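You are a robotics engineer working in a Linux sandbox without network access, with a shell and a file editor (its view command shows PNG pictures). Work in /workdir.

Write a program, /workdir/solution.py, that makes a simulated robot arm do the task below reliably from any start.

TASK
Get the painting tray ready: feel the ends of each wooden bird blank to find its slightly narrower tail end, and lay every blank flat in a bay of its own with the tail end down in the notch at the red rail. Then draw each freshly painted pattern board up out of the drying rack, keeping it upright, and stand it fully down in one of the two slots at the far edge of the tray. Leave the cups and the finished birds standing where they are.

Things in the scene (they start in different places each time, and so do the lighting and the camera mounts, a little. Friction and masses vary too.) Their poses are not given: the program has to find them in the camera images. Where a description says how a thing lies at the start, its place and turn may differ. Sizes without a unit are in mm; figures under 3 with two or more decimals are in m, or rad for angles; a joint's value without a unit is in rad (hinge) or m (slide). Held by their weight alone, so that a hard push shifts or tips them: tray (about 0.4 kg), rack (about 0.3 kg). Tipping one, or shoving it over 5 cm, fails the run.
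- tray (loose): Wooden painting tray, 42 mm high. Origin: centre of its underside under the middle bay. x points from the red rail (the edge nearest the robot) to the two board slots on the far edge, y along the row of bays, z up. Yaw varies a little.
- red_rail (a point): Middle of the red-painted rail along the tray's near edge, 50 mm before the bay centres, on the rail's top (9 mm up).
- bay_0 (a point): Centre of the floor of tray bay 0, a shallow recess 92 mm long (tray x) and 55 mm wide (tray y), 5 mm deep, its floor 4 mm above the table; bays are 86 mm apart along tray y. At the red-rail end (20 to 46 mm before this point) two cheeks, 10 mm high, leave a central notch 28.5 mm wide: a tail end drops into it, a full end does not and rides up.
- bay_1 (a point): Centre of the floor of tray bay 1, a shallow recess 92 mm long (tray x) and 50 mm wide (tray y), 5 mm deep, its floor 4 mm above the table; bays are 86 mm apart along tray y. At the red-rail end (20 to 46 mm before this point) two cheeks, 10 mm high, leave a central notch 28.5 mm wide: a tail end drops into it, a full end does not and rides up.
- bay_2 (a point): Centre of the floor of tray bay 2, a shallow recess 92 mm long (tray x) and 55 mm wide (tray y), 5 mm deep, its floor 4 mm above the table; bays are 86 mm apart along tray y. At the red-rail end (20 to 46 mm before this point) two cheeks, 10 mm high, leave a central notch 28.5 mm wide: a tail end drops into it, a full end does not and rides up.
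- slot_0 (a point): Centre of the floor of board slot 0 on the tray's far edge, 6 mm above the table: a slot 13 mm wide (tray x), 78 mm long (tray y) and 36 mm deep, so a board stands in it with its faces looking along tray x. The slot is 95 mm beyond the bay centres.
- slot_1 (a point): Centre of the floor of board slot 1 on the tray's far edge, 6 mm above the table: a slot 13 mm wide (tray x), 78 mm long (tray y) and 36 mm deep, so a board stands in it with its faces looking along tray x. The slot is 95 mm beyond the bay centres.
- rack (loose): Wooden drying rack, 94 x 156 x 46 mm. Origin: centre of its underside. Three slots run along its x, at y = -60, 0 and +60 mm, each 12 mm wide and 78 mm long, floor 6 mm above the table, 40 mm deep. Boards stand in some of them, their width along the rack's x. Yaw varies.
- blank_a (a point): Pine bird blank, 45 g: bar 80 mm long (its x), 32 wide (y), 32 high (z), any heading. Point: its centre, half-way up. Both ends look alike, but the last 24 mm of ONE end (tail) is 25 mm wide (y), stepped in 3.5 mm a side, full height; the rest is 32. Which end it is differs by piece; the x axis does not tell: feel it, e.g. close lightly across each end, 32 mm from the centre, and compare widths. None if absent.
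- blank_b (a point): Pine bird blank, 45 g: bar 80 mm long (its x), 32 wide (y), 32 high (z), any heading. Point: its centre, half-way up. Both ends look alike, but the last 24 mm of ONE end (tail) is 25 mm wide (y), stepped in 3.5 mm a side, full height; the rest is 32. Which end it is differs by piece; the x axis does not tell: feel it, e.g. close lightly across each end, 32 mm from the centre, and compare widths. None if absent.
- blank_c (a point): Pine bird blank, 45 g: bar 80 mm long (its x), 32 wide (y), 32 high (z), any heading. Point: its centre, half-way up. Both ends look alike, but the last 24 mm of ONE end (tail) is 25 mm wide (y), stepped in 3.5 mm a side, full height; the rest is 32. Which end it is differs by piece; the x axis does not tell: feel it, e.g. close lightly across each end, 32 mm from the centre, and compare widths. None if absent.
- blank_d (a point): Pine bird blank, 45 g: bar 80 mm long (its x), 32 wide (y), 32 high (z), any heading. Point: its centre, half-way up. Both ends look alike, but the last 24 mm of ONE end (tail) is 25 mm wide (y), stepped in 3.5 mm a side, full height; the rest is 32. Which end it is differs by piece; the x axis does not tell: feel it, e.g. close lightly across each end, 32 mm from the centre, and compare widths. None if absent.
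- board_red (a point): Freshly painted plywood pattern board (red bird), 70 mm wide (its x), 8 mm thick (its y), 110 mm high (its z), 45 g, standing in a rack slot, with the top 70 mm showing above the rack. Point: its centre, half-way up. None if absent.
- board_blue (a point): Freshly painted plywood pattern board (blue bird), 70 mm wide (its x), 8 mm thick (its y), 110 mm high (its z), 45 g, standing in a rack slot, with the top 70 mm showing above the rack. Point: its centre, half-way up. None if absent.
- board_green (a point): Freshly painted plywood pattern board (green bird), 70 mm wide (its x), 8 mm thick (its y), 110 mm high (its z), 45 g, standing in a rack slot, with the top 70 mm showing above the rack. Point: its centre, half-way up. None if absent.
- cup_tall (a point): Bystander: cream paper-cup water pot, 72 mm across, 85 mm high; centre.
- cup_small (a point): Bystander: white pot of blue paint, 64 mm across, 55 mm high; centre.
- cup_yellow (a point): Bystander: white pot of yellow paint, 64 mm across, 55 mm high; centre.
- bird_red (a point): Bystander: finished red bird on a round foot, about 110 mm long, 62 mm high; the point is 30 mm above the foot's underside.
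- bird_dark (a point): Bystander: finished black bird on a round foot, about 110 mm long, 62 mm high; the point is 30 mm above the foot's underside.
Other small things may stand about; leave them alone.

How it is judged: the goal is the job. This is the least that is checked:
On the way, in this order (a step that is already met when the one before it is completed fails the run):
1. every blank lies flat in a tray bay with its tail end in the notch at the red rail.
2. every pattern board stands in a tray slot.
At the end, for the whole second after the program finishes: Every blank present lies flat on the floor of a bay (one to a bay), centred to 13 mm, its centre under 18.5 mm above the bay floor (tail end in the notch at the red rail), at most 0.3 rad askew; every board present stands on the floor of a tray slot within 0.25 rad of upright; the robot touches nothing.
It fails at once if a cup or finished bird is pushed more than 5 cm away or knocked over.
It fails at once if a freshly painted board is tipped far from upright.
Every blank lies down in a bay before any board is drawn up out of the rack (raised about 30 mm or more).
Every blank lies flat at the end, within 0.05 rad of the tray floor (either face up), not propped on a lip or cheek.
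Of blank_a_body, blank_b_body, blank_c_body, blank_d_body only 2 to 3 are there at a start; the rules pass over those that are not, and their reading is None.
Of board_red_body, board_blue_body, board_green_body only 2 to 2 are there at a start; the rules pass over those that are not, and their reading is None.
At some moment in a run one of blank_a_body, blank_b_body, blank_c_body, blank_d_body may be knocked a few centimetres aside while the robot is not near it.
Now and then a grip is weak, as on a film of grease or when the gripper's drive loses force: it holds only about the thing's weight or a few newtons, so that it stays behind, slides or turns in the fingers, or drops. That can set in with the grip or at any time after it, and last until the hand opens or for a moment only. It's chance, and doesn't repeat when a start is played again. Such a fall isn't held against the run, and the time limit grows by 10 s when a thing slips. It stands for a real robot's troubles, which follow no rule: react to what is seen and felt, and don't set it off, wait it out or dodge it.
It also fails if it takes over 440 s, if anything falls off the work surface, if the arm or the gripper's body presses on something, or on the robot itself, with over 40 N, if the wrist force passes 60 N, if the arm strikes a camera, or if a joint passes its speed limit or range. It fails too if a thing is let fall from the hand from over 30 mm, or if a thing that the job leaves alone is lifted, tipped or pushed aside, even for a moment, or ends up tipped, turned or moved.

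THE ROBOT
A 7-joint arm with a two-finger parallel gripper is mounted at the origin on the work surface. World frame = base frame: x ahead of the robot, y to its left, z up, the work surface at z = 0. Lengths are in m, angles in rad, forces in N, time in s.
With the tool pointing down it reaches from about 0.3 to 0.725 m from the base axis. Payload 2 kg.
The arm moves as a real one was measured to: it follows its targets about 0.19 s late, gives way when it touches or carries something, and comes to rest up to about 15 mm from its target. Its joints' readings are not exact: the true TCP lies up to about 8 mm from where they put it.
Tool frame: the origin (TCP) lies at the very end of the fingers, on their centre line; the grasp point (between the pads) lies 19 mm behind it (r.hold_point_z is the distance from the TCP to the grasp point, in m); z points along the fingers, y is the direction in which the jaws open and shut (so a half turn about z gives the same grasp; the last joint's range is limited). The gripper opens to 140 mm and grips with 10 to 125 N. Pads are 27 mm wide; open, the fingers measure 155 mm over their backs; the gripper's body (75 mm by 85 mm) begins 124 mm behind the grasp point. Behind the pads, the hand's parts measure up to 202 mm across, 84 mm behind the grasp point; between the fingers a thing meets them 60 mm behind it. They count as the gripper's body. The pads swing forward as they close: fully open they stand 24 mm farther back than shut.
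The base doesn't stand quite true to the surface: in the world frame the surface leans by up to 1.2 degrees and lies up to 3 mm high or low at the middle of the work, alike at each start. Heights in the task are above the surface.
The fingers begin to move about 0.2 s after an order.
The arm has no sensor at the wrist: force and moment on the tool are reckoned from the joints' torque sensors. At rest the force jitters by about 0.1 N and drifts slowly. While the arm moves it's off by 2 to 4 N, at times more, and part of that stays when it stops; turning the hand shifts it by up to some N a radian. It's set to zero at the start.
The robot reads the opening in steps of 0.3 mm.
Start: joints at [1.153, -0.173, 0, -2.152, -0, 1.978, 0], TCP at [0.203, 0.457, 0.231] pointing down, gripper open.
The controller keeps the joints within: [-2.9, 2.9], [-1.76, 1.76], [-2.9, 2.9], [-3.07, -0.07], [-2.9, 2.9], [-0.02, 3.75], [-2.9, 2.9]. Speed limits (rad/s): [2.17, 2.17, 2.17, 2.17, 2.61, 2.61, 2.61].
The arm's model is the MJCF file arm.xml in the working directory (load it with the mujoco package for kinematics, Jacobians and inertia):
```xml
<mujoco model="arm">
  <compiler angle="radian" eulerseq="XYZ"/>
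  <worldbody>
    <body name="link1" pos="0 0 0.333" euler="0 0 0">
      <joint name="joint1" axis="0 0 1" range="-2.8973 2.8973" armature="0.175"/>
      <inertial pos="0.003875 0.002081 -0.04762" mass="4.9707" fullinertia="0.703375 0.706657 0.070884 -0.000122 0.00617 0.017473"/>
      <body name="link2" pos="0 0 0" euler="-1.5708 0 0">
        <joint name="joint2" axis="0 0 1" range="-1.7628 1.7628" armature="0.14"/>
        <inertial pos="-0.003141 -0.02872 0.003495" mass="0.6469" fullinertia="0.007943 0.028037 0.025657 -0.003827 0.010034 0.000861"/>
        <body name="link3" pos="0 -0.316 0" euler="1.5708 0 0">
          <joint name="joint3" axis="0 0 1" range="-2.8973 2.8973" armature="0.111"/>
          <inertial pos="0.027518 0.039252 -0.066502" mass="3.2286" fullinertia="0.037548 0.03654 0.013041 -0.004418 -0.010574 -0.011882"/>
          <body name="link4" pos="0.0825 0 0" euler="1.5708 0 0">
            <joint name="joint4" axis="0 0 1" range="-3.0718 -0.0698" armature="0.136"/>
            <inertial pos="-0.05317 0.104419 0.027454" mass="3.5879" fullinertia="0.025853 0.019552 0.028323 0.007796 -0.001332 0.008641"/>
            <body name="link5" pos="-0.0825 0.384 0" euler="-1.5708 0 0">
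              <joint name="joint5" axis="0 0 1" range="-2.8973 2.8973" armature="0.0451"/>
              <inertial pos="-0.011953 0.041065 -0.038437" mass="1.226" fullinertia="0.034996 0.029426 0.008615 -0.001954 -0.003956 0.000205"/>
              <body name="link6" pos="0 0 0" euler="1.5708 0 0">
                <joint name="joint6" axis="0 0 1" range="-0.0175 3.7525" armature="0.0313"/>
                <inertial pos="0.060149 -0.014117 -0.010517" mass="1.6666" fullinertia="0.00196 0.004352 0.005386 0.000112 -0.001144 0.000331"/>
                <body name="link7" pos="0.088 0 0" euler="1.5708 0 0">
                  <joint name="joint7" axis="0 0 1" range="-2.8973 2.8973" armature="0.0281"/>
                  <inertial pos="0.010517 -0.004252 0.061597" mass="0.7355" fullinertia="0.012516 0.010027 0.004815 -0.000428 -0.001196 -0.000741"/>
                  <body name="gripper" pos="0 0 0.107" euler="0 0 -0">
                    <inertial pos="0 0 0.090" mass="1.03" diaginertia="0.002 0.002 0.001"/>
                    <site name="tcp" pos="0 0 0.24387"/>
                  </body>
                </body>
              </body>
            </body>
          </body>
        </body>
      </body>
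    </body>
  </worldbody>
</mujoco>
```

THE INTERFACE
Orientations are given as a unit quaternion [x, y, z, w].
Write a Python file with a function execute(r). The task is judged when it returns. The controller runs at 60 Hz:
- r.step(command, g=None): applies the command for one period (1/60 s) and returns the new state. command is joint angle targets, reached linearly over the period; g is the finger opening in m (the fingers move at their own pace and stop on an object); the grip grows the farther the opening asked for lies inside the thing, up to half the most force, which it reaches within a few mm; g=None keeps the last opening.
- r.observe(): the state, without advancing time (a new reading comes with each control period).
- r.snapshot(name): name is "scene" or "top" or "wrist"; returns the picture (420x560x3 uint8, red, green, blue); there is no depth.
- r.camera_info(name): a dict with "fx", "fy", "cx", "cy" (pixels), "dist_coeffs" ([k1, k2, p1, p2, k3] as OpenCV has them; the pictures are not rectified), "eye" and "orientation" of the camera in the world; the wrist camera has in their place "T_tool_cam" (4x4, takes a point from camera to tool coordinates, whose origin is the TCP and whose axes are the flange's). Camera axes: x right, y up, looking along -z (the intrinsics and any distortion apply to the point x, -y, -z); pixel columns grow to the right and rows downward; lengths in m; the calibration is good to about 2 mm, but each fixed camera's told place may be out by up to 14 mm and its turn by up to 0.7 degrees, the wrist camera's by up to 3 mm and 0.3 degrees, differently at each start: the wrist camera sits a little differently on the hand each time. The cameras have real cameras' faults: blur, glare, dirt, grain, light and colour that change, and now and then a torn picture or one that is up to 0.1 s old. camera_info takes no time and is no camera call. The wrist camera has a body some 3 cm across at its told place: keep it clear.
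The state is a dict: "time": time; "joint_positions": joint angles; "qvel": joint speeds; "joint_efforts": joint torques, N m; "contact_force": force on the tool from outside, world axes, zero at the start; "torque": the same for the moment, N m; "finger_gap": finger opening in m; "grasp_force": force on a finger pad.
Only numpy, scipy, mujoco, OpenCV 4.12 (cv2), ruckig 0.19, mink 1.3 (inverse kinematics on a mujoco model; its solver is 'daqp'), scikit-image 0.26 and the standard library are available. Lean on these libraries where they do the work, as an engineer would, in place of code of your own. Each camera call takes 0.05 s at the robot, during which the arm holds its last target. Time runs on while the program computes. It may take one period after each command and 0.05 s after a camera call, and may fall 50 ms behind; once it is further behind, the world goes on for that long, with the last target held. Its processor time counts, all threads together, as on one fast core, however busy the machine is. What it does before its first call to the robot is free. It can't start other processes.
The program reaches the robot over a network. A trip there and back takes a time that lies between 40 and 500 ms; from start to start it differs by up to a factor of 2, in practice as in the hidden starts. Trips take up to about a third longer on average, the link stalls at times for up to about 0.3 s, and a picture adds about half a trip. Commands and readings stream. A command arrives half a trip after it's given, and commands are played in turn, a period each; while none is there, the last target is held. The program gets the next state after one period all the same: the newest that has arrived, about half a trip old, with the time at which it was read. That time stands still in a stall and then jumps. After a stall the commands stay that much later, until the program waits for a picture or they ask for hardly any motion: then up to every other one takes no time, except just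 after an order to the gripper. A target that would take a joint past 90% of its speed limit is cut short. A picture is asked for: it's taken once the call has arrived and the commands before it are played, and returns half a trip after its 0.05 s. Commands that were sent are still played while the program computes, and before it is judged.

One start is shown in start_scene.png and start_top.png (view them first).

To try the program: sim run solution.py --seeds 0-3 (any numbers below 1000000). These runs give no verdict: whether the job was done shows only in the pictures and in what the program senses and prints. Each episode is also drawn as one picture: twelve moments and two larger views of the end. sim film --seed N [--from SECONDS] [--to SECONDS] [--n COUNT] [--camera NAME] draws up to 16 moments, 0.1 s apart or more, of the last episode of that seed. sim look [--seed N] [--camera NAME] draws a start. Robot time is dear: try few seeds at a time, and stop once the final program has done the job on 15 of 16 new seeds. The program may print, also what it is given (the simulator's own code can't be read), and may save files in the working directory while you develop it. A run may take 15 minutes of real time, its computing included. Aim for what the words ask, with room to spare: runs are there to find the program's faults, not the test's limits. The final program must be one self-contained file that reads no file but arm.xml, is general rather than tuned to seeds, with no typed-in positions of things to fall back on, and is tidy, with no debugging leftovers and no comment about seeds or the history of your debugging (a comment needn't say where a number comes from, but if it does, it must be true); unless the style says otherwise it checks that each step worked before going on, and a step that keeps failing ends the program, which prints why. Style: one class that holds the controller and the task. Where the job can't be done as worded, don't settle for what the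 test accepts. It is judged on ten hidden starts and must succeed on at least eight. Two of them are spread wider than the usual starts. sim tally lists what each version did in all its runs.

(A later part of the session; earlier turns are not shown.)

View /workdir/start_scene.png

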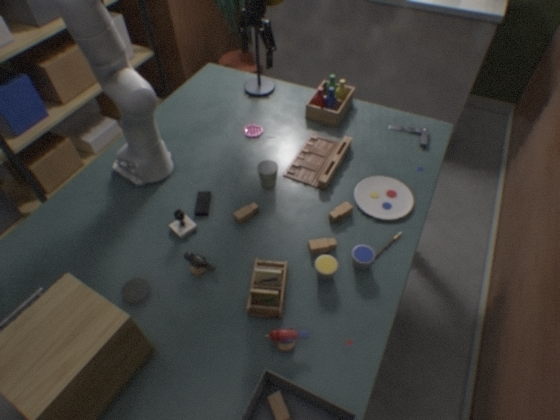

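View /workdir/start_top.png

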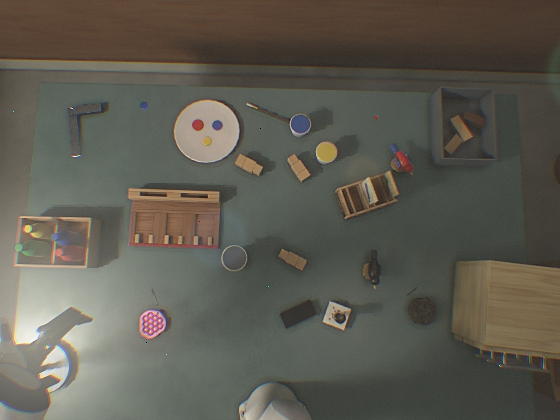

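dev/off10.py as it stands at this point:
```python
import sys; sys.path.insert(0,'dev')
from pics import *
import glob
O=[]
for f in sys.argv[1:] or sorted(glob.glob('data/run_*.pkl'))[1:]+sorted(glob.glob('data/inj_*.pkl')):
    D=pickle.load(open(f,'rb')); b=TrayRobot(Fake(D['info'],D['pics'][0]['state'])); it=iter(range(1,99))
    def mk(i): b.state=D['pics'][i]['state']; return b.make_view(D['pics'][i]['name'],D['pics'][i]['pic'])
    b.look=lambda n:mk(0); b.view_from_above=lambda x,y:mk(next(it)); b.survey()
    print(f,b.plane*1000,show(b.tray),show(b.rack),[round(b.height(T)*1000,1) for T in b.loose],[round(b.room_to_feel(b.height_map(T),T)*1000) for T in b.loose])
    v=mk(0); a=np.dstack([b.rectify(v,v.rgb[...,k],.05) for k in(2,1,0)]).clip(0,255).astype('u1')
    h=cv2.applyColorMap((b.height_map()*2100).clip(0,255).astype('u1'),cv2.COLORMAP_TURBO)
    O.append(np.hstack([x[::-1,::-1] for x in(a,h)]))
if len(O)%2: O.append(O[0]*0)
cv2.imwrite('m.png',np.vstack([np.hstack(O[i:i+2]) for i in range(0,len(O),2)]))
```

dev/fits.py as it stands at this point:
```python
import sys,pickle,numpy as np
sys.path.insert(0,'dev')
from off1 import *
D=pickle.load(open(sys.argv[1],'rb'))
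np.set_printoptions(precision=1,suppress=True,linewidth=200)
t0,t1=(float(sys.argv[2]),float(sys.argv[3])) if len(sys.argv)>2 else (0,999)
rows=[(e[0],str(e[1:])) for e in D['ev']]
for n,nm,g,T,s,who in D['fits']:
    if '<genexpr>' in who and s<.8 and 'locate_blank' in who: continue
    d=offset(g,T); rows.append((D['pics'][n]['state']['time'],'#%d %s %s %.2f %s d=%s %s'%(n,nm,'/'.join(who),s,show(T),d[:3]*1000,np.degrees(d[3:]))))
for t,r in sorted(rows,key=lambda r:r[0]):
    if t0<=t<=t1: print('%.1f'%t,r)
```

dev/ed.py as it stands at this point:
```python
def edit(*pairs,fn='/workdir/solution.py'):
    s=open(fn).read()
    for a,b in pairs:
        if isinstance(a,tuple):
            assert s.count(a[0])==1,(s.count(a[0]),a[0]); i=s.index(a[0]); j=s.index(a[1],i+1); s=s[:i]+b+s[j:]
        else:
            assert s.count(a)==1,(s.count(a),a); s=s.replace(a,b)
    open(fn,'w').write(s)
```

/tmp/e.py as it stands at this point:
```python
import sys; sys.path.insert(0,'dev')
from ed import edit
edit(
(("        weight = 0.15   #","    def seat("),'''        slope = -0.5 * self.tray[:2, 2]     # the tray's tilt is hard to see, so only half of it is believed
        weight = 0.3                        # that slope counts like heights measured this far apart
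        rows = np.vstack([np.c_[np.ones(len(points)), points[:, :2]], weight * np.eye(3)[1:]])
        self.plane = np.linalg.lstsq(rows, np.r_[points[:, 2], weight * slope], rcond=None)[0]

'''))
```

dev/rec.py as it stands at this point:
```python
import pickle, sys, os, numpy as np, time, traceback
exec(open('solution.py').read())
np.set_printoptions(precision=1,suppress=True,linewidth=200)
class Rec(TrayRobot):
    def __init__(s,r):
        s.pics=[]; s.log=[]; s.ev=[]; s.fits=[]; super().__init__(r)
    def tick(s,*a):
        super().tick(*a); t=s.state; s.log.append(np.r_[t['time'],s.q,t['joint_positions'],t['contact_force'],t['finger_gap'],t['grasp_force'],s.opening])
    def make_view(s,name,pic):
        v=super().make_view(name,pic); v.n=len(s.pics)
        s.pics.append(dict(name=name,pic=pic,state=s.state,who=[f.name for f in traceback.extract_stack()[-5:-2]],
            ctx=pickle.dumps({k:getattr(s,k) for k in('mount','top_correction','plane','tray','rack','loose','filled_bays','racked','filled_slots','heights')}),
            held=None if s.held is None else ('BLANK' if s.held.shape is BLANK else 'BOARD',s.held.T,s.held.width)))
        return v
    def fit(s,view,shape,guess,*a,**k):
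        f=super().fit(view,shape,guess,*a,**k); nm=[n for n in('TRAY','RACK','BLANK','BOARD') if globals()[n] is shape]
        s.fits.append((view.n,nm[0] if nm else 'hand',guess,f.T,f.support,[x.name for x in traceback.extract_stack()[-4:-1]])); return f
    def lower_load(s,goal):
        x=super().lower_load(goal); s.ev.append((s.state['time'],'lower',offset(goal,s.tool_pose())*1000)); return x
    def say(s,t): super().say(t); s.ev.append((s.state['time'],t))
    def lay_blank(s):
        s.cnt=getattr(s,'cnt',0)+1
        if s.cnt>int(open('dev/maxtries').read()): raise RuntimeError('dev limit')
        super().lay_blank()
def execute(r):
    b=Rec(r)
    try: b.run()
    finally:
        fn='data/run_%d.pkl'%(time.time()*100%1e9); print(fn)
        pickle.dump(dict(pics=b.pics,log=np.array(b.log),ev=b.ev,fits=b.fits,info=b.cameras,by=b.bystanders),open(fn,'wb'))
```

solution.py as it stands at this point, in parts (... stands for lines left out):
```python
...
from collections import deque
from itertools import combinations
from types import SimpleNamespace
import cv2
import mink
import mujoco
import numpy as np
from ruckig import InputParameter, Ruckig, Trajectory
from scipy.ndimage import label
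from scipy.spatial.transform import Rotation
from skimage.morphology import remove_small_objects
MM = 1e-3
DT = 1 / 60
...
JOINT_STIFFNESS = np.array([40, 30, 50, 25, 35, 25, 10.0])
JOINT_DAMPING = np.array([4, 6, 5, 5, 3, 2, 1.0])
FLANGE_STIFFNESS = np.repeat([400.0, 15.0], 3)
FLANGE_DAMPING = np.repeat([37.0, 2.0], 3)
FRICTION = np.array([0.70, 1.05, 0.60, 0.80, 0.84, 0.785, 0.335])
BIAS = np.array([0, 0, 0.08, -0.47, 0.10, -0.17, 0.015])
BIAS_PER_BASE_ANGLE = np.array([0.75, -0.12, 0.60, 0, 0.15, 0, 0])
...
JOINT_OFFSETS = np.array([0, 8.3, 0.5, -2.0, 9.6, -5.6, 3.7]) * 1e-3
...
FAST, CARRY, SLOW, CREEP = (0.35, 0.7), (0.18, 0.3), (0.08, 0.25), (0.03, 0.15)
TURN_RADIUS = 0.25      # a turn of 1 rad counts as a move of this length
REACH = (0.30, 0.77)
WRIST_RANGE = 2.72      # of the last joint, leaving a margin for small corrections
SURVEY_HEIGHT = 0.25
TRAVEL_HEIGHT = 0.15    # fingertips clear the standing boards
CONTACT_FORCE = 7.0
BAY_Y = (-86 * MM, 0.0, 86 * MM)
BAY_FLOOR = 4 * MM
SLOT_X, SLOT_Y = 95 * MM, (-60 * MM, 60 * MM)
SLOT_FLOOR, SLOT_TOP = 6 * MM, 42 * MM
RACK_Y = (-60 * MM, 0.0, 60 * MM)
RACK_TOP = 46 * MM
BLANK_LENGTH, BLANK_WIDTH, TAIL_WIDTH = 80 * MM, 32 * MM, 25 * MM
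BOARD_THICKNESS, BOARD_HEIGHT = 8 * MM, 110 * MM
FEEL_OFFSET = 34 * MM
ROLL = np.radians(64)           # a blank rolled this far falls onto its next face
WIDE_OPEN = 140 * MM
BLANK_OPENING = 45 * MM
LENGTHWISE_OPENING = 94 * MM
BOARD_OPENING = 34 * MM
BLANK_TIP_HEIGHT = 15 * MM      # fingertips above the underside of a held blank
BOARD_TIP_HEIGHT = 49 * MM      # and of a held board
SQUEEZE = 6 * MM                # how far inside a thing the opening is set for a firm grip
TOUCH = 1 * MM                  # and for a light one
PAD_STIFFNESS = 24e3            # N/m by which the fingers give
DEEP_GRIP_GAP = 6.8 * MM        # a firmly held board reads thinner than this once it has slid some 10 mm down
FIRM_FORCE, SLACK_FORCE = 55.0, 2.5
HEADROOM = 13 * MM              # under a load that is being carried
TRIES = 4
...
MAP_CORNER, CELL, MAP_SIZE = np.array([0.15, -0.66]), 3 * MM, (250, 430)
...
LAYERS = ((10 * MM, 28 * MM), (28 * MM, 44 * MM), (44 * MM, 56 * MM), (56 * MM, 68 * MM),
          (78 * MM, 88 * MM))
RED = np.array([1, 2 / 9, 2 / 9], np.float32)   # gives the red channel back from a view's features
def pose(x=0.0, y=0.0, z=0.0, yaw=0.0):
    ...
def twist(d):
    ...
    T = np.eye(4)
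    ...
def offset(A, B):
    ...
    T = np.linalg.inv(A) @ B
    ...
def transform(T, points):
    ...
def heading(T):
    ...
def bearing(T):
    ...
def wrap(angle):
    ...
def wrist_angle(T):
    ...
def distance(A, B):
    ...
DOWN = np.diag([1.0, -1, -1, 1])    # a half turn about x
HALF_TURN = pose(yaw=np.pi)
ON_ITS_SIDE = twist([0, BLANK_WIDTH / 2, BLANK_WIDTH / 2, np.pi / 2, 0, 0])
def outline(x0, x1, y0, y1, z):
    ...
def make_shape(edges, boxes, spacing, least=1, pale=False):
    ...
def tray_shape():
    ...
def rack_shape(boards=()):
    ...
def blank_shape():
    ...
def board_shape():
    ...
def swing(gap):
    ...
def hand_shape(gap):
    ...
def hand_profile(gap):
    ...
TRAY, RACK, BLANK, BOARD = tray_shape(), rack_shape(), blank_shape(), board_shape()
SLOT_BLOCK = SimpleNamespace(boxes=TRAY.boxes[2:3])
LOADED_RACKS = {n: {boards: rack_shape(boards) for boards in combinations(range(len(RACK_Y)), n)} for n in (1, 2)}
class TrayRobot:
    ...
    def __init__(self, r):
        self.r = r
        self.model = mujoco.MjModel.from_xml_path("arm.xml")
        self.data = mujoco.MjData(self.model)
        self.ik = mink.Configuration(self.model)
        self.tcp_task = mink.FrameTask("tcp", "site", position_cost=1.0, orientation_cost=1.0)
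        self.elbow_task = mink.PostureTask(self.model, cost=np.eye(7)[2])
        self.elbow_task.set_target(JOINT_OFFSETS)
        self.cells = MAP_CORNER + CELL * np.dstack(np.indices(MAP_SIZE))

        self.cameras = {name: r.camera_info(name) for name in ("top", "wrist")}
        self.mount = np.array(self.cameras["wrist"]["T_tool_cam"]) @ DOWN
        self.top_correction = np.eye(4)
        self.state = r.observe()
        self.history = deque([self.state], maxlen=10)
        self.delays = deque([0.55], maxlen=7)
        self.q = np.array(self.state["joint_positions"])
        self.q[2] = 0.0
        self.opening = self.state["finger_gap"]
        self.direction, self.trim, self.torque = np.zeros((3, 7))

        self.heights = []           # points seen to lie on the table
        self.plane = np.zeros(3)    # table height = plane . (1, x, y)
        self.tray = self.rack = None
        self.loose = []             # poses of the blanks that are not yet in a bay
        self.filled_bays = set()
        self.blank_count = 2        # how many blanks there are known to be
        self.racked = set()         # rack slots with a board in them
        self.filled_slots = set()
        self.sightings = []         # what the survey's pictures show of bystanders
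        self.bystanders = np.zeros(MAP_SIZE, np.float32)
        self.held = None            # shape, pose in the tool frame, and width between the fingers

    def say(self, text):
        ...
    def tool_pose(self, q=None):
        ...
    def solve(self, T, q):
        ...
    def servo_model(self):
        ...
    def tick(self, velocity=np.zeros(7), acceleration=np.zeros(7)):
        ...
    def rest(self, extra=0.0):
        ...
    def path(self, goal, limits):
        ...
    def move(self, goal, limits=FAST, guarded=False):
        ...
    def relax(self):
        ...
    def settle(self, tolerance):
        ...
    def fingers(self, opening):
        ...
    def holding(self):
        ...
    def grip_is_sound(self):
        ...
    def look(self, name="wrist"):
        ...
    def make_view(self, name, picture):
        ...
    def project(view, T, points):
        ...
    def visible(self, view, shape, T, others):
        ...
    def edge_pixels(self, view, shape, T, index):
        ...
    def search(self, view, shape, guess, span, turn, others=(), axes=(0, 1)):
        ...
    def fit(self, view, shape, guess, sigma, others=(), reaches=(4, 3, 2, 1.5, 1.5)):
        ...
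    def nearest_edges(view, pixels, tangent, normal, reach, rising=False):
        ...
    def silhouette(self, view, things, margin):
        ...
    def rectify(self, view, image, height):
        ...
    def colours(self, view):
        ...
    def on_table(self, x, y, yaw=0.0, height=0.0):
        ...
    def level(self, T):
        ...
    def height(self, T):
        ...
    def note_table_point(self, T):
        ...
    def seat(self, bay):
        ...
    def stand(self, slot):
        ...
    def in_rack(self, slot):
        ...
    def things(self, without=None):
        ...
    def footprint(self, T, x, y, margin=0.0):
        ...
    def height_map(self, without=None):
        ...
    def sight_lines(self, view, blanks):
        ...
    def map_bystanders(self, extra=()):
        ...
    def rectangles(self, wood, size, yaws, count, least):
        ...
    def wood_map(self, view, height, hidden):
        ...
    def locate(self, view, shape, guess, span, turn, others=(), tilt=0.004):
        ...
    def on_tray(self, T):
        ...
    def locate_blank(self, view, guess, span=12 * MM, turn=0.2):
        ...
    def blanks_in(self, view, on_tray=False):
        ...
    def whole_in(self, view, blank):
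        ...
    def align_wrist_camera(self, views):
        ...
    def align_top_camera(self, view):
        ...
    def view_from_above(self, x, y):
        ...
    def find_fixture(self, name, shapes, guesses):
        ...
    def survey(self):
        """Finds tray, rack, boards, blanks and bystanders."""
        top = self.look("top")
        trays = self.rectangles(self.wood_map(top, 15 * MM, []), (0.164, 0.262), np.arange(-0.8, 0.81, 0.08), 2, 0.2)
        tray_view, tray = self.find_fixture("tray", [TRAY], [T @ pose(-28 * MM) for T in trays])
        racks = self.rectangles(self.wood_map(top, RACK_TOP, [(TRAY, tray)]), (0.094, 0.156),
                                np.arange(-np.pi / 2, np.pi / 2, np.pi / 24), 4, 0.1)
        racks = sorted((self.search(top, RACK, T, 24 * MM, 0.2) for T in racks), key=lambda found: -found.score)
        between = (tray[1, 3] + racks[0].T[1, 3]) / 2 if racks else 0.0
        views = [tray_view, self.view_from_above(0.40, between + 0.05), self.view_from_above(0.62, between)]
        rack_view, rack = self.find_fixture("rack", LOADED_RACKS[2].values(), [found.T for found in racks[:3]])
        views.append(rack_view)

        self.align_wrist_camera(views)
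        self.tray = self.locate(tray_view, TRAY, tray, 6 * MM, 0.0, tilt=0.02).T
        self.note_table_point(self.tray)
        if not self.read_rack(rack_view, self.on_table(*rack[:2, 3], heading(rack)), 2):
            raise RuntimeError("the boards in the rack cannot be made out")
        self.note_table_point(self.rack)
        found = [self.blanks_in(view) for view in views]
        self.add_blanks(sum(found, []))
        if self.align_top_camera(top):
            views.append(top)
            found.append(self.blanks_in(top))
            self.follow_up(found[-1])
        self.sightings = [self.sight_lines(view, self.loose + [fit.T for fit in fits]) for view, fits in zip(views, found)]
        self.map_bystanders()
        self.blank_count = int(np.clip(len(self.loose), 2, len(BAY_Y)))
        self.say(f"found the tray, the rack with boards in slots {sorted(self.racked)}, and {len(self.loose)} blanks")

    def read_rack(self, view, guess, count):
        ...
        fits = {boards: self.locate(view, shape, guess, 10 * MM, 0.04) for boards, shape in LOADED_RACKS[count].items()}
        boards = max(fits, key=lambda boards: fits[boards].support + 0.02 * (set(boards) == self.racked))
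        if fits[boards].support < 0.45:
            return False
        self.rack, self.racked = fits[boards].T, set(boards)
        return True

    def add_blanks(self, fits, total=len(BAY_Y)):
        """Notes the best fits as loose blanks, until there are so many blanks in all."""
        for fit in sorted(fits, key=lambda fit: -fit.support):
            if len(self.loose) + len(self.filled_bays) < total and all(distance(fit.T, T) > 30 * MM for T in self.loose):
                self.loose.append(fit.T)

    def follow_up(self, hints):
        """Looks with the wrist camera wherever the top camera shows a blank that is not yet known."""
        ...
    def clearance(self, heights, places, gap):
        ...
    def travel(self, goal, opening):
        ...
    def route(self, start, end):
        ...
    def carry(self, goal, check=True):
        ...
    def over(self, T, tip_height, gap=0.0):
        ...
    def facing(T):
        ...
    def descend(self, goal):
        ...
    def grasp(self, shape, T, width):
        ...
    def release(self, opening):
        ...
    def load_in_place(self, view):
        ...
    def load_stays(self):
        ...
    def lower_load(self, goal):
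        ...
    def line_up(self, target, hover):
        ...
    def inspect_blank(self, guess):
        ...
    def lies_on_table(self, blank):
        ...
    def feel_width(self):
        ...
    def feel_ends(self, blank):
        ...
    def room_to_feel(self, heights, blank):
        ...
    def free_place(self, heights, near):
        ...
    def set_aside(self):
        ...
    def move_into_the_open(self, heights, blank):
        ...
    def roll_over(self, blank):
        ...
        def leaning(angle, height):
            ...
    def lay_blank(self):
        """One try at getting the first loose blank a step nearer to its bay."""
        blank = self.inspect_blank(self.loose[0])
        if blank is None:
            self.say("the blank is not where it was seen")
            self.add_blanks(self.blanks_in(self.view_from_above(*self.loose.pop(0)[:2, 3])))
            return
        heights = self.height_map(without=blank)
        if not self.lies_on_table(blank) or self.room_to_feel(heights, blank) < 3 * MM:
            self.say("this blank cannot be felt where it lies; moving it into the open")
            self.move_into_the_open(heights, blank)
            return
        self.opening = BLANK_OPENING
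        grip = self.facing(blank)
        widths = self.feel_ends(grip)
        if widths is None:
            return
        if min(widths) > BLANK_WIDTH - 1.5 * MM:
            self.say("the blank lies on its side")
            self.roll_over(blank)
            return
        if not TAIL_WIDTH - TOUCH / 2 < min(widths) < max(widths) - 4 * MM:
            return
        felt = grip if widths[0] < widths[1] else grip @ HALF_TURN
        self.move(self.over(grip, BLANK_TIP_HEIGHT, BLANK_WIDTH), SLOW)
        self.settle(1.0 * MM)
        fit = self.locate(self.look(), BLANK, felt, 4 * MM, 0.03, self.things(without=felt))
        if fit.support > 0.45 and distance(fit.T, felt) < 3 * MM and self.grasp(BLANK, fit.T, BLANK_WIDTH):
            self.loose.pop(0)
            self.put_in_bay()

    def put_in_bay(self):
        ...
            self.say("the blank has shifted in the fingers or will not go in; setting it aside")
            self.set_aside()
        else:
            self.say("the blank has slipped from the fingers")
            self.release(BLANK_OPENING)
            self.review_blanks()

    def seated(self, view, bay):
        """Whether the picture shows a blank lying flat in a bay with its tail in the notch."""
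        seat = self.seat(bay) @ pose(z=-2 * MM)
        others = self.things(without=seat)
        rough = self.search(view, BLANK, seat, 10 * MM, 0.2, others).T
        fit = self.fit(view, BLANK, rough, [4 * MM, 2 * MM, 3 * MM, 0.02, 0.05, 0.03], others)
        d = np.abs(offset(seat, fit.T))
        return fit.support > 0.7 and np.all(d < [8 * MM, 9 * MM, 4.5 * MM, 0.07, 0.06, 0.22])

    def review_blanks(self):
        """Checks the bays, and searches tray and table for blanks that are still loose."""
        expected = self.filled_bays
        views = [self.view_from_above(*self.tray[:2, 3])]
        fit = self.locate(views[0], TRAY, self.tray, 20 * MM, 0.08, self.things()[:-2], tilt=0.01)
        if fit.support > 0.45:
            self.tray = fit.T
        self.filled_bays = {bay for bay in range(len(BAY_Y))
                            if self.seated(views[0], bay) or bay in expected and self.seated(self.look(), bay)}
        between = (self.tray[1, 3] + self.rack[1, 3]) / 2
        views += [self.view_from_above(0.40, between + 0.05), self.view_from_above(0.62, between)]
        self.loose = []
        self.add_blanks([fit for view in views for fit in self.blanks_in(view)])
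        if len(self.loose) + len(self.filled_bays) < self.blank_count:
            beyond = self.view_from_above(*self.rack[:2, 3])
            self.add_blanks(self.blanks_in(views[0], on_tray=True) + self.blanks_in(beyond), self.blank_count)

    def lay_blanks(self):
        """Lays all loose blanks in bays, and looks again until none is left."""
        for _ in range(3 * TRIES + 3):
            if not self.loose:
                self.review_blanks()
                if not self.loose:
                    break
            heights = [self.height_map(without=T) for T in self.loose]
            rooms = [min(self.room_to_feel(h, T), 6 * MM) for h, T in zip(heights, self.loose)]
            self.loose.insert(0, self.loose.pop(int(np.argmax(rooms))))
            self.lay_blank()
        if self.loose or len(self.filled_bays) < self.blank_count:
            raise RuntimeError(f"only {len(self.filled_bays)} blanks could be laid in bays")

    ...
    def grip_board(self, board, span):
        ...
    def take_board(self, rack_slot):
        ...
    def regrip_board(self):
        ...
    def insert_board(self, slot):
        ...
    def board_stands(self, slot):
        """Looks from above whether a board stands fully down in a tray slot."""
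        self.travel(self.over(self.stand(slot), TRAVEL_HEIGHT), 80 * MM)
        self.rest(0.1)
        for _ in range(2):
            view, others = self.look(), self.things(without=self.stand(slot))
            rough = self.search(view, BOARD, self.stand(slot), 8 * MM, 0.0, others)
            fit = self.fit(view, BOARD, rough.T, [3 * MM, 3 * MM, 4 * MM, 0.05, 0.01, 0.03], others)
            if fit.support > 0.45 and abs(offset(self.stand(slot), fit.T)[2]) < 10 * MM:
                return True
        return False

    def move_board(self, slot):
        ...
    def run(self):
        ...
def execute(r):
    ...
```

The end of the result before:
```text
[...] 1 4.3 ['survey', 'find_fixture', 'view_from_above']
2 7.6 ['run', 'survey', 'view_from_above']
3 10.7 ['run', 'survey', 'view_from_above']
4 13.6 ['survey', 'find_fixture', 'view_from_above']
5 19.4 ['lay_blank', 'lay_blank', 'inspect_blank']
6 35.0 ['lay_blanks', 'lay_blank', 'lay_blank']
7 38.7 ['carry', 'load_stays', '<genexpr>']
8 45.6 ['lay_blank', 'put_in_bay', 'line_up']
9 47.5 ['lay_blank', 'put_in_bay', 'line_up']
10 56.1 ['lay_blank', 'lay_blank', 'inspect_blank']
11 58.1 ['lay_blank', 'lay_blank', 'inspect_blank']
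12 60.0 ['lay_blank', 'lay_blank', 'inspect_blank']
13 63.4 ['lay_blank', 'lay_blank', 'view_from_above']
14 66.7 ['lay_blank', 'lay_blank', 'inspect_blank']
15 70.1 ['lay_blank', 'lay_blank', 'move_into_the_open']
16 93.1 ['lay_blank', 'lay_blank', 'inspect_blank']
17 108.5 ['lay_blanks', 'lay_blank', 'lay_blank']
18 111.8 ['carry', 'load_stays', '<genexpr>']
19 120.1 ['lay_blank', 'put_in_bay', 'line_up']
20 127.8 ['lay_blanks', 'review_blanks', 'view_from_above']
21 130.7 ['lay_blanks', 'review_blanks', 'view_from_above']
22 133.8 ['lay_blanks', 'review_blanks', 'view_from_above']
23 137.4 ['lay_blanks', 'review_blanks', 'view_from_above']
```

```bash
cd /workdir && python dev/off10.py data/run_922492589.pkl data/run_922499917.pkl data/run_922511343.pkl data/run_922499789.pkl; cat dev/grips.py; for f in 922499917 922511343 922499789; do python dev/fits.py data/run_$f.pkl | grep -E "lower|seated|board_stands" | cut -c1-170; echo; done
cat > dev/ends.py <<'E'
import sys,cv2,numpy as np
O=[]
for f in sys.argv[1:]:
    a=cv2.imread(f); O.append(a[675:].copy()); cv2.putText(O[-1],f[-12:-4],(200,30),0,1,(0,255,255),2)
cv2.imwrite('e.png',np.vstack(O))
E
python dev/ends.py pics/film_17_10[123].png
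```

View /workdir/m.png

View /workdir/e.png

```text
  13.6 s  found the tray, the rack with boards in slots [0, 2], and 3 blanks
data/run_922492589.pkl [-4.05  2.2   9.07] [524.48 183.89  -0.34  -8.02  -0.32   0.51] [ 585.29 -280.47   -6.19   34.2    -0.12    0.3 ] [np.float64(-2.1), np.float64(-3.5), np.float64(-1.1)] [-13, -13, 6]
  12.6 s  found the tray, the rack with boards in slots [0, 2], and 2 blanks
data/run_922499917.pkl [-5.59  4.3   9.9 ] [553.22 124.36  -1.15   1.77  -0.47   0.56] [ 529.05 -418.48   -8.29    2.38   -0.24    0.45] [np.float64(-3.4), np.float64(-3.7)] [50, 38]
  14.8 s  found the tray, the rack with boards in slots [0, 2], and 3 blanks
data/run_922511343.pkl [-4.81  2.57 10.76] [477.72 321.43   0.64  -3.38  -0.26   0.55] [ 442.28 -381.01   -8.54   -8.59   -0.15    0.44] [np.float64(-3.7), np.float64(-0.7), np.float64(-1.5)] [18, -9, -7]
  13.1 s  found the tray, the rack with boards in slots [0, 2], and 2 blanks
data/run_922499789.pkl [-3.88  1.51  9.92] [503.74 194.75  -0.43   6.13  -0.21   0.6 ] [ 538.4  -365.8    -7.45    0.28   -0.09    0.43] [np.float64(-1.5), np.float64(-0.9)] [-19, -11]
import pickle,numpy as np,glob,sys
for f in sys.argv[1:] or sorted(glob.glob('data/run_*.pkl')):
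    L=pickle.load(open(f,'rb'))['log']; k=np.isin(L[:,20].round(4),(.026,.002,.074))
    e=np.flatnonzero(np.diff(np.r_[0,k,0])).reshape(-1,2); print(f,len(e))
    for a,b in e:
        S=L[a+60:b]
        if len(S) and (S[:,19].min()<50 or np.ptp(S[:,18])>.0004):
            ch=[0]+[i for i in range(1,len(S)) if abs(S[i,19]-S[i-1,19])>1.5 or S[i,18]!=S[i-1,18]]+[len(S)-1]
            print('   ',' '.join('%.1fs:%.1f/%.1fN'%(S[i,0],S[i,18]*1000,S[i,19]) for i in ch[:25]))
44.9 ('lower', array([ 0.5, -0.1,  3. , -0.9,  1.1, -1.4]))
81.5 ('lower', array([ 0.7, -0.2,  2.4,  0.7,  3. , -0.2]))
114.7 ('lower', array([ 0.8, -0.1,  2.6,  0.5,  2.8,  0.4]))
118.9 #17 BLANK lay_blanks/review_blanks/seated 0.42 [550.8  46.3   3.6   5.4   0.3   0.3] d=[0.6 0.4 3.7] [-0.1  0.9  0.8]
118.9 #17 BLANK lay_blanks/review_blanks/seated 1.00 [555.3 124.2  -0.6   1.6  -2.7   0.3] d=[ 1.  -0.1 -1.3] [-0.2 -2.1  2.7]
118.9 #17 BLANK lay_blanks/review_blanks/seated 0.98 [550.9 211.9  -1.1   0.9  -0.4   0.8] d=[ 1.3 -0.4 -2.5] [ 0.3  0.2 -0.8]
156.6 ('lower', array([ 0. ,  0.6,  1.9, -2.8,  1.2, -0. ]))
159.9 #24 BOARD run/move_board/board_stands 0.94 [646.5 186.2  13.5  90.4  -1.2   0.8] d=[-1.1 -0.8  8.3] [-0.9 -0.2 -1.4]
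191.3 ('lower', array([ 0.3, -0.6,  0.6,  2.7, -0.3, -0. ]))
194.6 #29 BOARD run/move_board/board_stands 0.90 [649.3  63.6  -0.1 -88.8   0.1   1. ] d=[ 0.5 -0.3 -3.9] [-0.4  0.2 -0.5]
197.7 #30 BLANK lay_blanks/review_blanks/seated 0.38 [550.9  46.7   1.9   6.7   0.6   0.2] d=[0.6 0.8 2.1] [-0.3  1.2  2.1]
197.7 #30 BLANK lay_blanks/review_blanks/seated 0.89 [554.8 124.3  -0.2   1.5  -1.8   0.4] d=[ 0.5 -0.1 -0.9] [-0.3 -1.2  2.6]
197.7 #30 BLANK lay_blanks/review_blanks/seated 0.99 [551.  211.9  -1.    0.9  -0.7   1. ] d=[ 1.4 -0.4 -2.7] [ 0.3 -0.1 -0.9]

64.9 ('lower', array([-0.1,  0.2,  2.6, -1.4, -1.4,  0.8]))
89.6 ('lower', array([ 0.5,  0.2,  3.6, -0.2,  2.7, -0.1]))
130.2 ('lower', array([ 0.5, -0.4,  3.8,  1.6,  1.2,  0.4]))
156.2 ('lower', array([ 0.8,  0.8,  2.3, -0.6,  1.4,  0.4]))
198.8 ('lower', array([ 0.9, -0.5,  3.4,  2.1,  3.1,  0.2]))
203.9 #25 BLANK lay_blanks/review_blanks/seated 1.00 [473.1 235.    0.2  -3.2  -0.1   0.2] d=[-0.5 -0.6 -1.4] [-0.5  0.3  0.2]
203.9 #25 BLANK lay_blanks/review_blanks/seated 1.00 [480.7 321.3   0.5  -1.4  -2.    0.3] d=[-0.   0.  -2.2] [-0.3 -1.6  1.9]
203.9 #25 BLANK lay_blanks/review_blanks/seated 0.97 [483.6 407.7   0.5  -3.1  -0.1   0.6] d=[-0.2  0.5 -3.2] [-0.1  0.3  0.3]
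245.4 ('lower', array([ 0.4, -0.3,  0.9, -0.5,  2.4,  0.7]))
249.5 #32 BOARD run/move_board/board_stands 0.83 [575.2 375.7  13.8  85.8  -0.9   0.9] d=[-1.3 -1.5  6. ] [-0.5 -0.2 -0.8]
285.7 ('lower', array([ 0.7,  0.7,  0.8,  1.1, -1.3,  0.6]))
289.6 #36 BOARD run/move_board/board_stands 0.86 [567.9 252.3   2.8 -94.   -0.4   0.5] d=[ 0.5  1.  -2.3] [ 0.1 -0.1 -0.7]
293.2 #37 BLANK lay_blanks/review_blanks/seated 1.00 [473.1 234.9   0.1  -3.1  -0.    0.2] d=[-0.5 -0.7 -1.8] [-0.4  0.3  0.2]
293.2 #37 BLANK lay_blanks/review_blanks/seated 1.00 [480.6 321.2   0.4  -1.2  -1.8   0.3] d=[ 1.9 -0.1 -2.4] [-0.2 -1.4 -0.7]
293.2 #37 BLANK lay_blanks/review_blanks/seated 0.98 [483.9 407.6   0.3  -3.   -0.6   0.4] d=[ 0.2  0.4 -3.2] [-0.1 -0.2  0.3]

47.0 ('lower', array([ 1.3, -0.5,  2.6,  1.6,  4.7,  0.6]))
71.8 ('lower', array([ 1. , -0.4,  3.6,  1.2,  2.6, -0.1]))
103.9 ('lower', array([ 0.6, -0.3,  3.5,  0.9,  2.4, -0.1]))
108.4 #16 BLANK lay_blanks/review_blanks/seated 0.68 [507.9 116.5   5.5   8.6  -0.5   0.7] d=[-0.8  0.1  4.9] [ 0.   0.1 -0.4]
108.4 #16 BLANK lay_blanks/review_blanks/seated 1.00 [506.8 195.2  -0.3   6.7  -2.6   0.8] d=[ 0.1 -1.8 -1.9] [-0.1 -2.   0.6]
108.4 #16 BLANK lay_blanks/review_blanks/seated 0.96 [495.1 281.8   0.9   5.6  -0.8   1. ] d=[-0.3 -0.5 -1.7] [ 0.2 -0.2 -0.5]
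145.2 ('lower', array([ 0.8,  0.3,  0.5, -2.3,  2.2,  0.9]))
148.8 #23 BOARD run/move_board/board_stands 0.93 [590.9 265.8   9.3  94.7  -0.9   0.7] d=[-0.9 -0.5  3.6] [-0.6 -0.1 -1.5]
181.2 ('lower', array([ 0. , -1. ,  1. ,  3.4, -0.1,  0.8]))
184.9 #28 BOARD run/move_board/board_stands 0.92 [604.7 141.2  -1.5 -84.5   0.    0.7] d=[ 0.7 -2.1 -6.3] [-0.5  0.3 -0.6]
187.9 #29 BLANK lay_blanks/review_blanks/seated 0.65 [507.8 116.3   5.7   7.9  -0.3   0.6] d=[0.7 1.7 5.2] [-0.1  0.2  1.8]
187.9 #29 BLANK lay_blanks/review_blanks/seated 1.00 [505.7 195.2   0.3   6.8  -0.7   0.7] d=[-1.  -1.7 -1.3] [-0.  -0.3  0.7]
187.9 #29 BLANK lay_blanks/review_blanks/seated 0.94 [494.8 281.7   1.3   5.8  -0.2   0.8] d=[-0.6 -0.6 -1.2] [ 0.2  0.2 -0.4]
```

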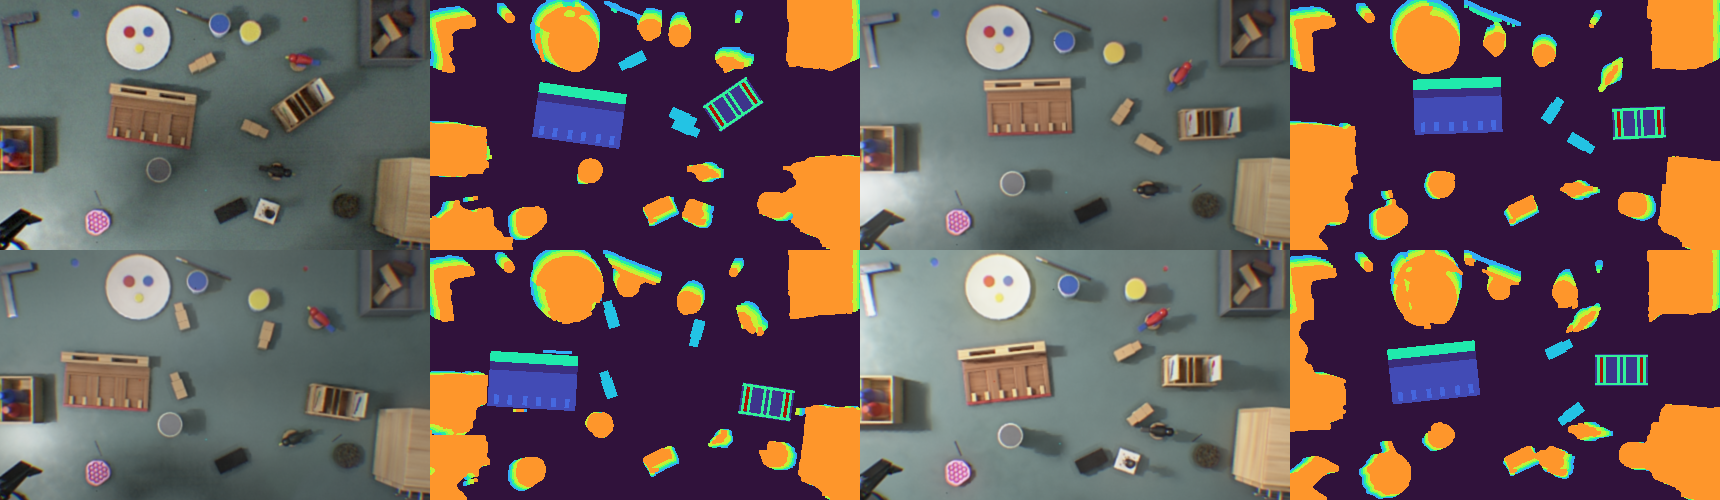

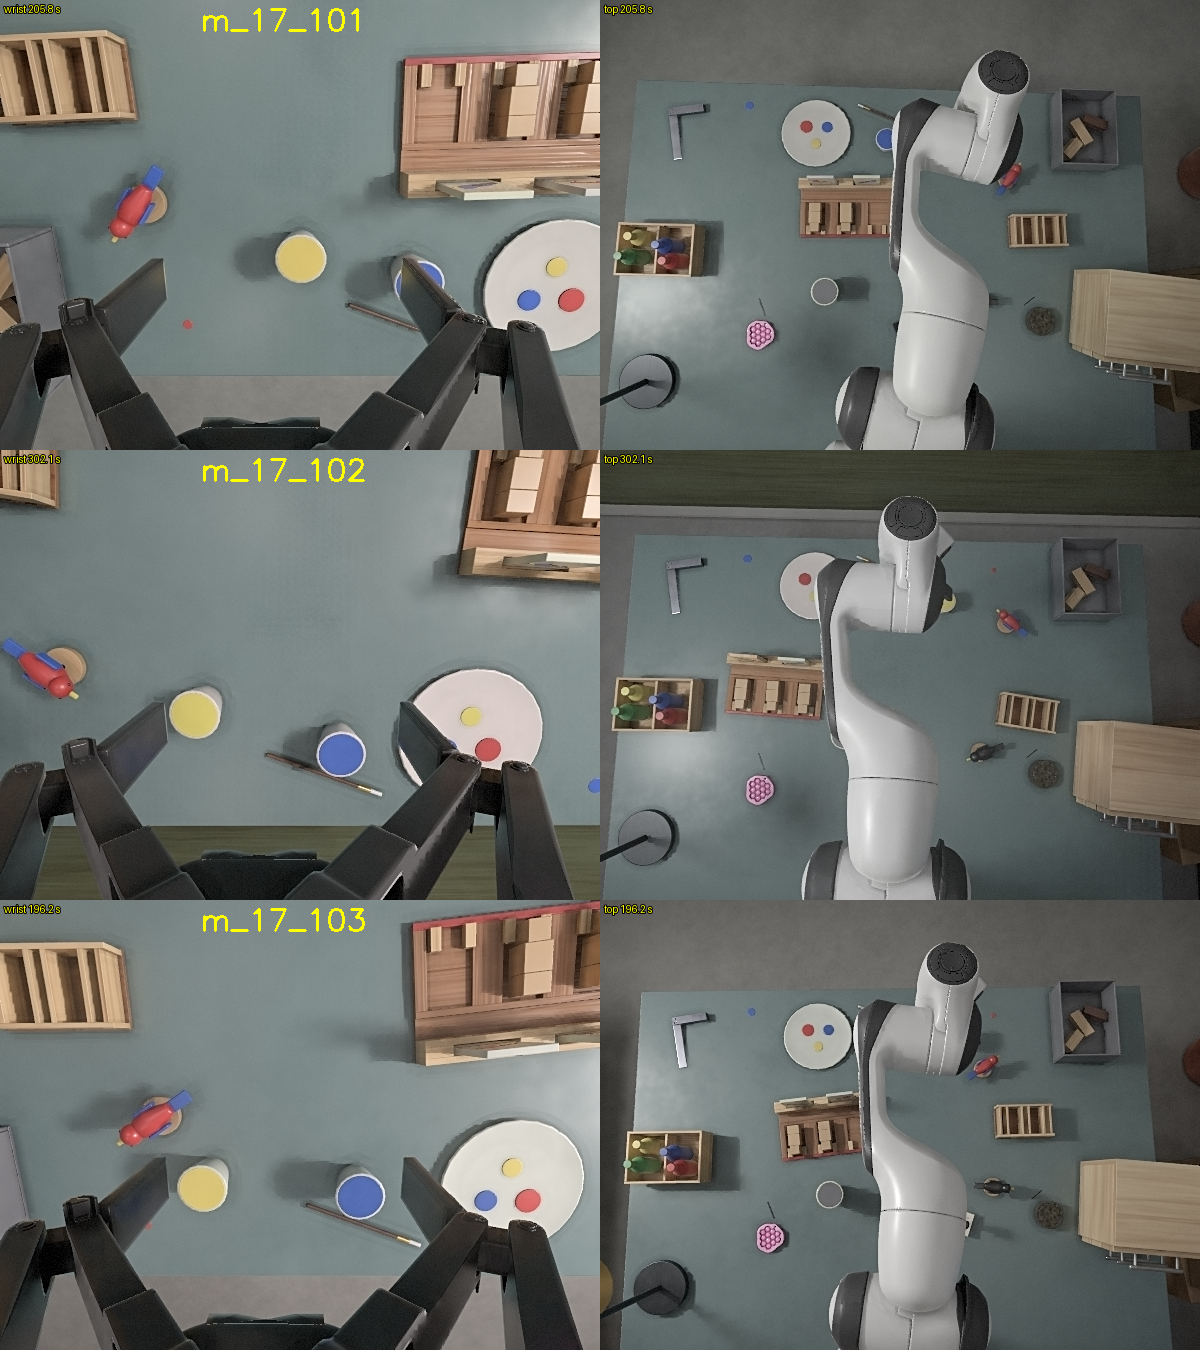

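```bash
cd /workdir && cat > /tmp/e.py <<'E'
import sys; sys.path.insert(0,'dev')
from ed import edit
edit(
("        self.blank_count = 2        # how many blanks there are known to be\n","        self.blank_count = 0        # how many blanks there are thought to be\n"),
("TRIES = 4\n","TRIES = 4\nFEWEST_BLANKS, MOST_BLANKS = 2, 3\n"),
("self.blank_count = int(np.clip(len(self.loose), 2, len(BAY_Y)))","self.blank_count = max(len(self.loose), FEWEST_BLANKS)"),
('''    def add_blanks(self, fits, total=len(BAY_Y)):
        """Notes the best fits as loose blanks, until there are so many blanks in all."""
''','''    def add_blanks(self, fits, total=MOST_BLANKS + 1):
        """Notes the best fits as loose blanks, up to a total. One that is knocked between pictures counts twice."""
'''),
('''            self.add_blanks(self.blanks_in(self.view_from_above(*self.loose.pop(0)[:2, 3])))
            return
''','''            self.add_blanks(self.blanks_in(self.view_from_above(*self.loose.pop(0)[:2, 3])))
            self.blank_count = max(len(self.loose) + len(self.filled_bays), FEWEST_BLANKS)
            return
'''),
('''    def seated(self, view, bay):
        """Whether the picture shows a blank lying flat in a bay with its tail in the notch."""
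''','''    def seated(self, view, bay, least):
        """Whether the picture shows, with the least support given, a blank flat in a bay with its tail in the notch."""
'''),
("return fit.support > 0.7 and np.all(d <","return fit.support > least and np.all(d <"),
("""        self.filled_bays = {bay for bay in range(len(BAY_Y))
                            if self.seated(views[0], bay) or bay in expected and self.seated(self.look(), bay)}
""","""        self.filled_bays = {bay for bay in range(len(BAY_Y)) if self.seated(views[0], bay, 0.85)
                            or bay in expected and any(self.seated(self.look(), bay, 0.7) for _ in range(2))}
"""),
("""        if len(self.loose) + len(self.filled_bays) < self.blank_count:
            beyond = self.view_from_above(*self.rack[:2, 3])
            self.add_blanks(self.blanks_in(views[0], on_tray=True) + self.blanks_in(beyond), self.blank_count)
""","""        count = min(self.blank_count, MOST_BLANKS)
        if len(self.loose) + len(self.filled_bays) < count:
            beyond = self.view_from_above(*self.rack[:2, 3])
            self.add_blanks(self.blanks_in(views[0], on_tray=True) + self.blanks_in(beyond), count)
"""),
("        if self.loose or len(self.filled_bays) < self.blank_count:","        if self.loose or len(self.filled_bays) < min(self.blank_count, MOST_BLANKS):"),
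("self.add_blanks([fit for view in views for fit in self.blanks_in(view)])","self.add_blanks([fit for view in views for fit in self.blanks_in(view)], MOST_BLANKS)"),
("abs(offset(self.stand(slot), fit.T)[2]) < 10 * MM","abs(offset(self.stand(slot), fit.T)[2]) < 16 * MM"),
)
E
python /tmp/e.py
python - <<'E'
s=open('/workdir/dev/rec.py').read()
s=s.replace("    try: b.run()\n","    home=b.tool_pose(b.q)\n    try:\n        b.run(); b.travel(home,WIDE_OPEN); b.rest(); b.look('top')\n")
open('/workdir/dev/rec.py','w').write(s)
E
time sim run dev/rec.py --seeds 100,104,105,106
```

```text
seed 100: ran (213.0 s, 8.0 s of it while the program computed)
  peaks (forces smoothed over 0.04 s; joint_speed as a share of its limit): {'wrist_N': 9.87, 'joint_speed': 0.67}
  printed:
      13.4 s  found the tray, the rack with boards in slots [0, 2], and 3 blanks
      32.5 s  the ends feel 24.9 and 32.1 mm wide
      52.0 s  laid a blank in bay 2
      60.6 s  the blank is not where it was seen
      67.2 s  this blank cannot be felt where it lies; moving it into the open
     105.6 s  the ends feel 24.9 and 32.0 mm wide
     123.3 s  laid a blank in bay 1
     161.8 s  stood a board in slot 1
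     197.2 s  stood a board in slot 0
     206.5 s  the tray is ready
    data/run_922542606.pkl
seed 104: ran (222.31 s, 8.03 s of it while the program computed)
  peaks (forces smoothed over 0.04 s; joint_speed as a share of its limit): {'wrist_N': 7.05, 'joint_speed': 0.55}
  printed:
      12.0 s  found the tray, the rack with boards in slots [0, 1], and 3 blanks
      29.0 s  the ends feel 32.0 and 24.9 mm wide
      51.6 s  laid a blank in bay 2
      60.6 s  this blank cannot be felt where it lies; moving it into the open
      89.4 s  the ends feel 24.9 and 32.0 mm wide
     102.9 s  laid a blank in bay 1
     119.5 s  the ends feel 24.9 and 32.0 mm wide
     134.5 s  laid a blank in bay 0
     176.7 s  stood a board in slot 1
     207.5 s  stood a board in slot 0
     216.0 s  the tray is ready
    data/run_922544029.pkl
seed 105: ran (182.66 s, 6.67 s of it while the program computed)
  peaks (forces smoothed over 0.04 s; joint_speed as a share of its limit): {'wrist_N': 5.93, 'joint_speed': 0.75}
  printed:
      14.0 s  found the tray, the rack with boards in slots [1, 2], and 2 blanks
      32.6 s  the ends feel 24.9 and 32.0 mm wide
      47.5 s  laid a blank in bay 2
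      67.9 s  the ends feel 24.9 and 32.0 mm wide
      88.0 s  laid a blank in bay 1
     132.9 s  stood a board in slot 1
     166.7 s  stood a board in slot 0
     175.9 s  the tray is ready
    data/run_922541443.pkl
seed 106: ran (207.37 s, 6.75 s of it while the program computed)
  peaks (forces smoothed over 0.04 s; joint_speed as a share of its limit): {'wrist_N': 7.53, 'joint_speed': 0.56}
  printed:
      12.9 s  found the tray, the rack with boards in slots [0, 1], and 3 blanks
      30.2 s  the ends feel 24.9 and 32.0 mm wide
      49.0 s  laid a blank in bay 2
      66.3 s  the ends feel 24.9 and 32.0 mm wide
      84.5 s  laid a blank in bay 1
     102.2 s  the ends feel 24.9 and 32.0 mm wide
     117.0 s  laid a blank in bay 0
     160.7 s  stood a board in slot 1
     192.7 s  stood a board in slot 0
     201.1 s  the tray is ready
    data/run_922543173.pkl
seed 100 drawn, picture: /workdir/pics/film_21_100.png
seed 104 drawn, picture: /workdir/pics/film_21_104.png
seed 105 drawn, picture: /workdir/pics/film_21_105.png
seed 106 drawn, picture: /workdir/pics/film_21_106.png
4 run

real	4m5.530s
user	0m0.029s
sys	0m0.007s
```

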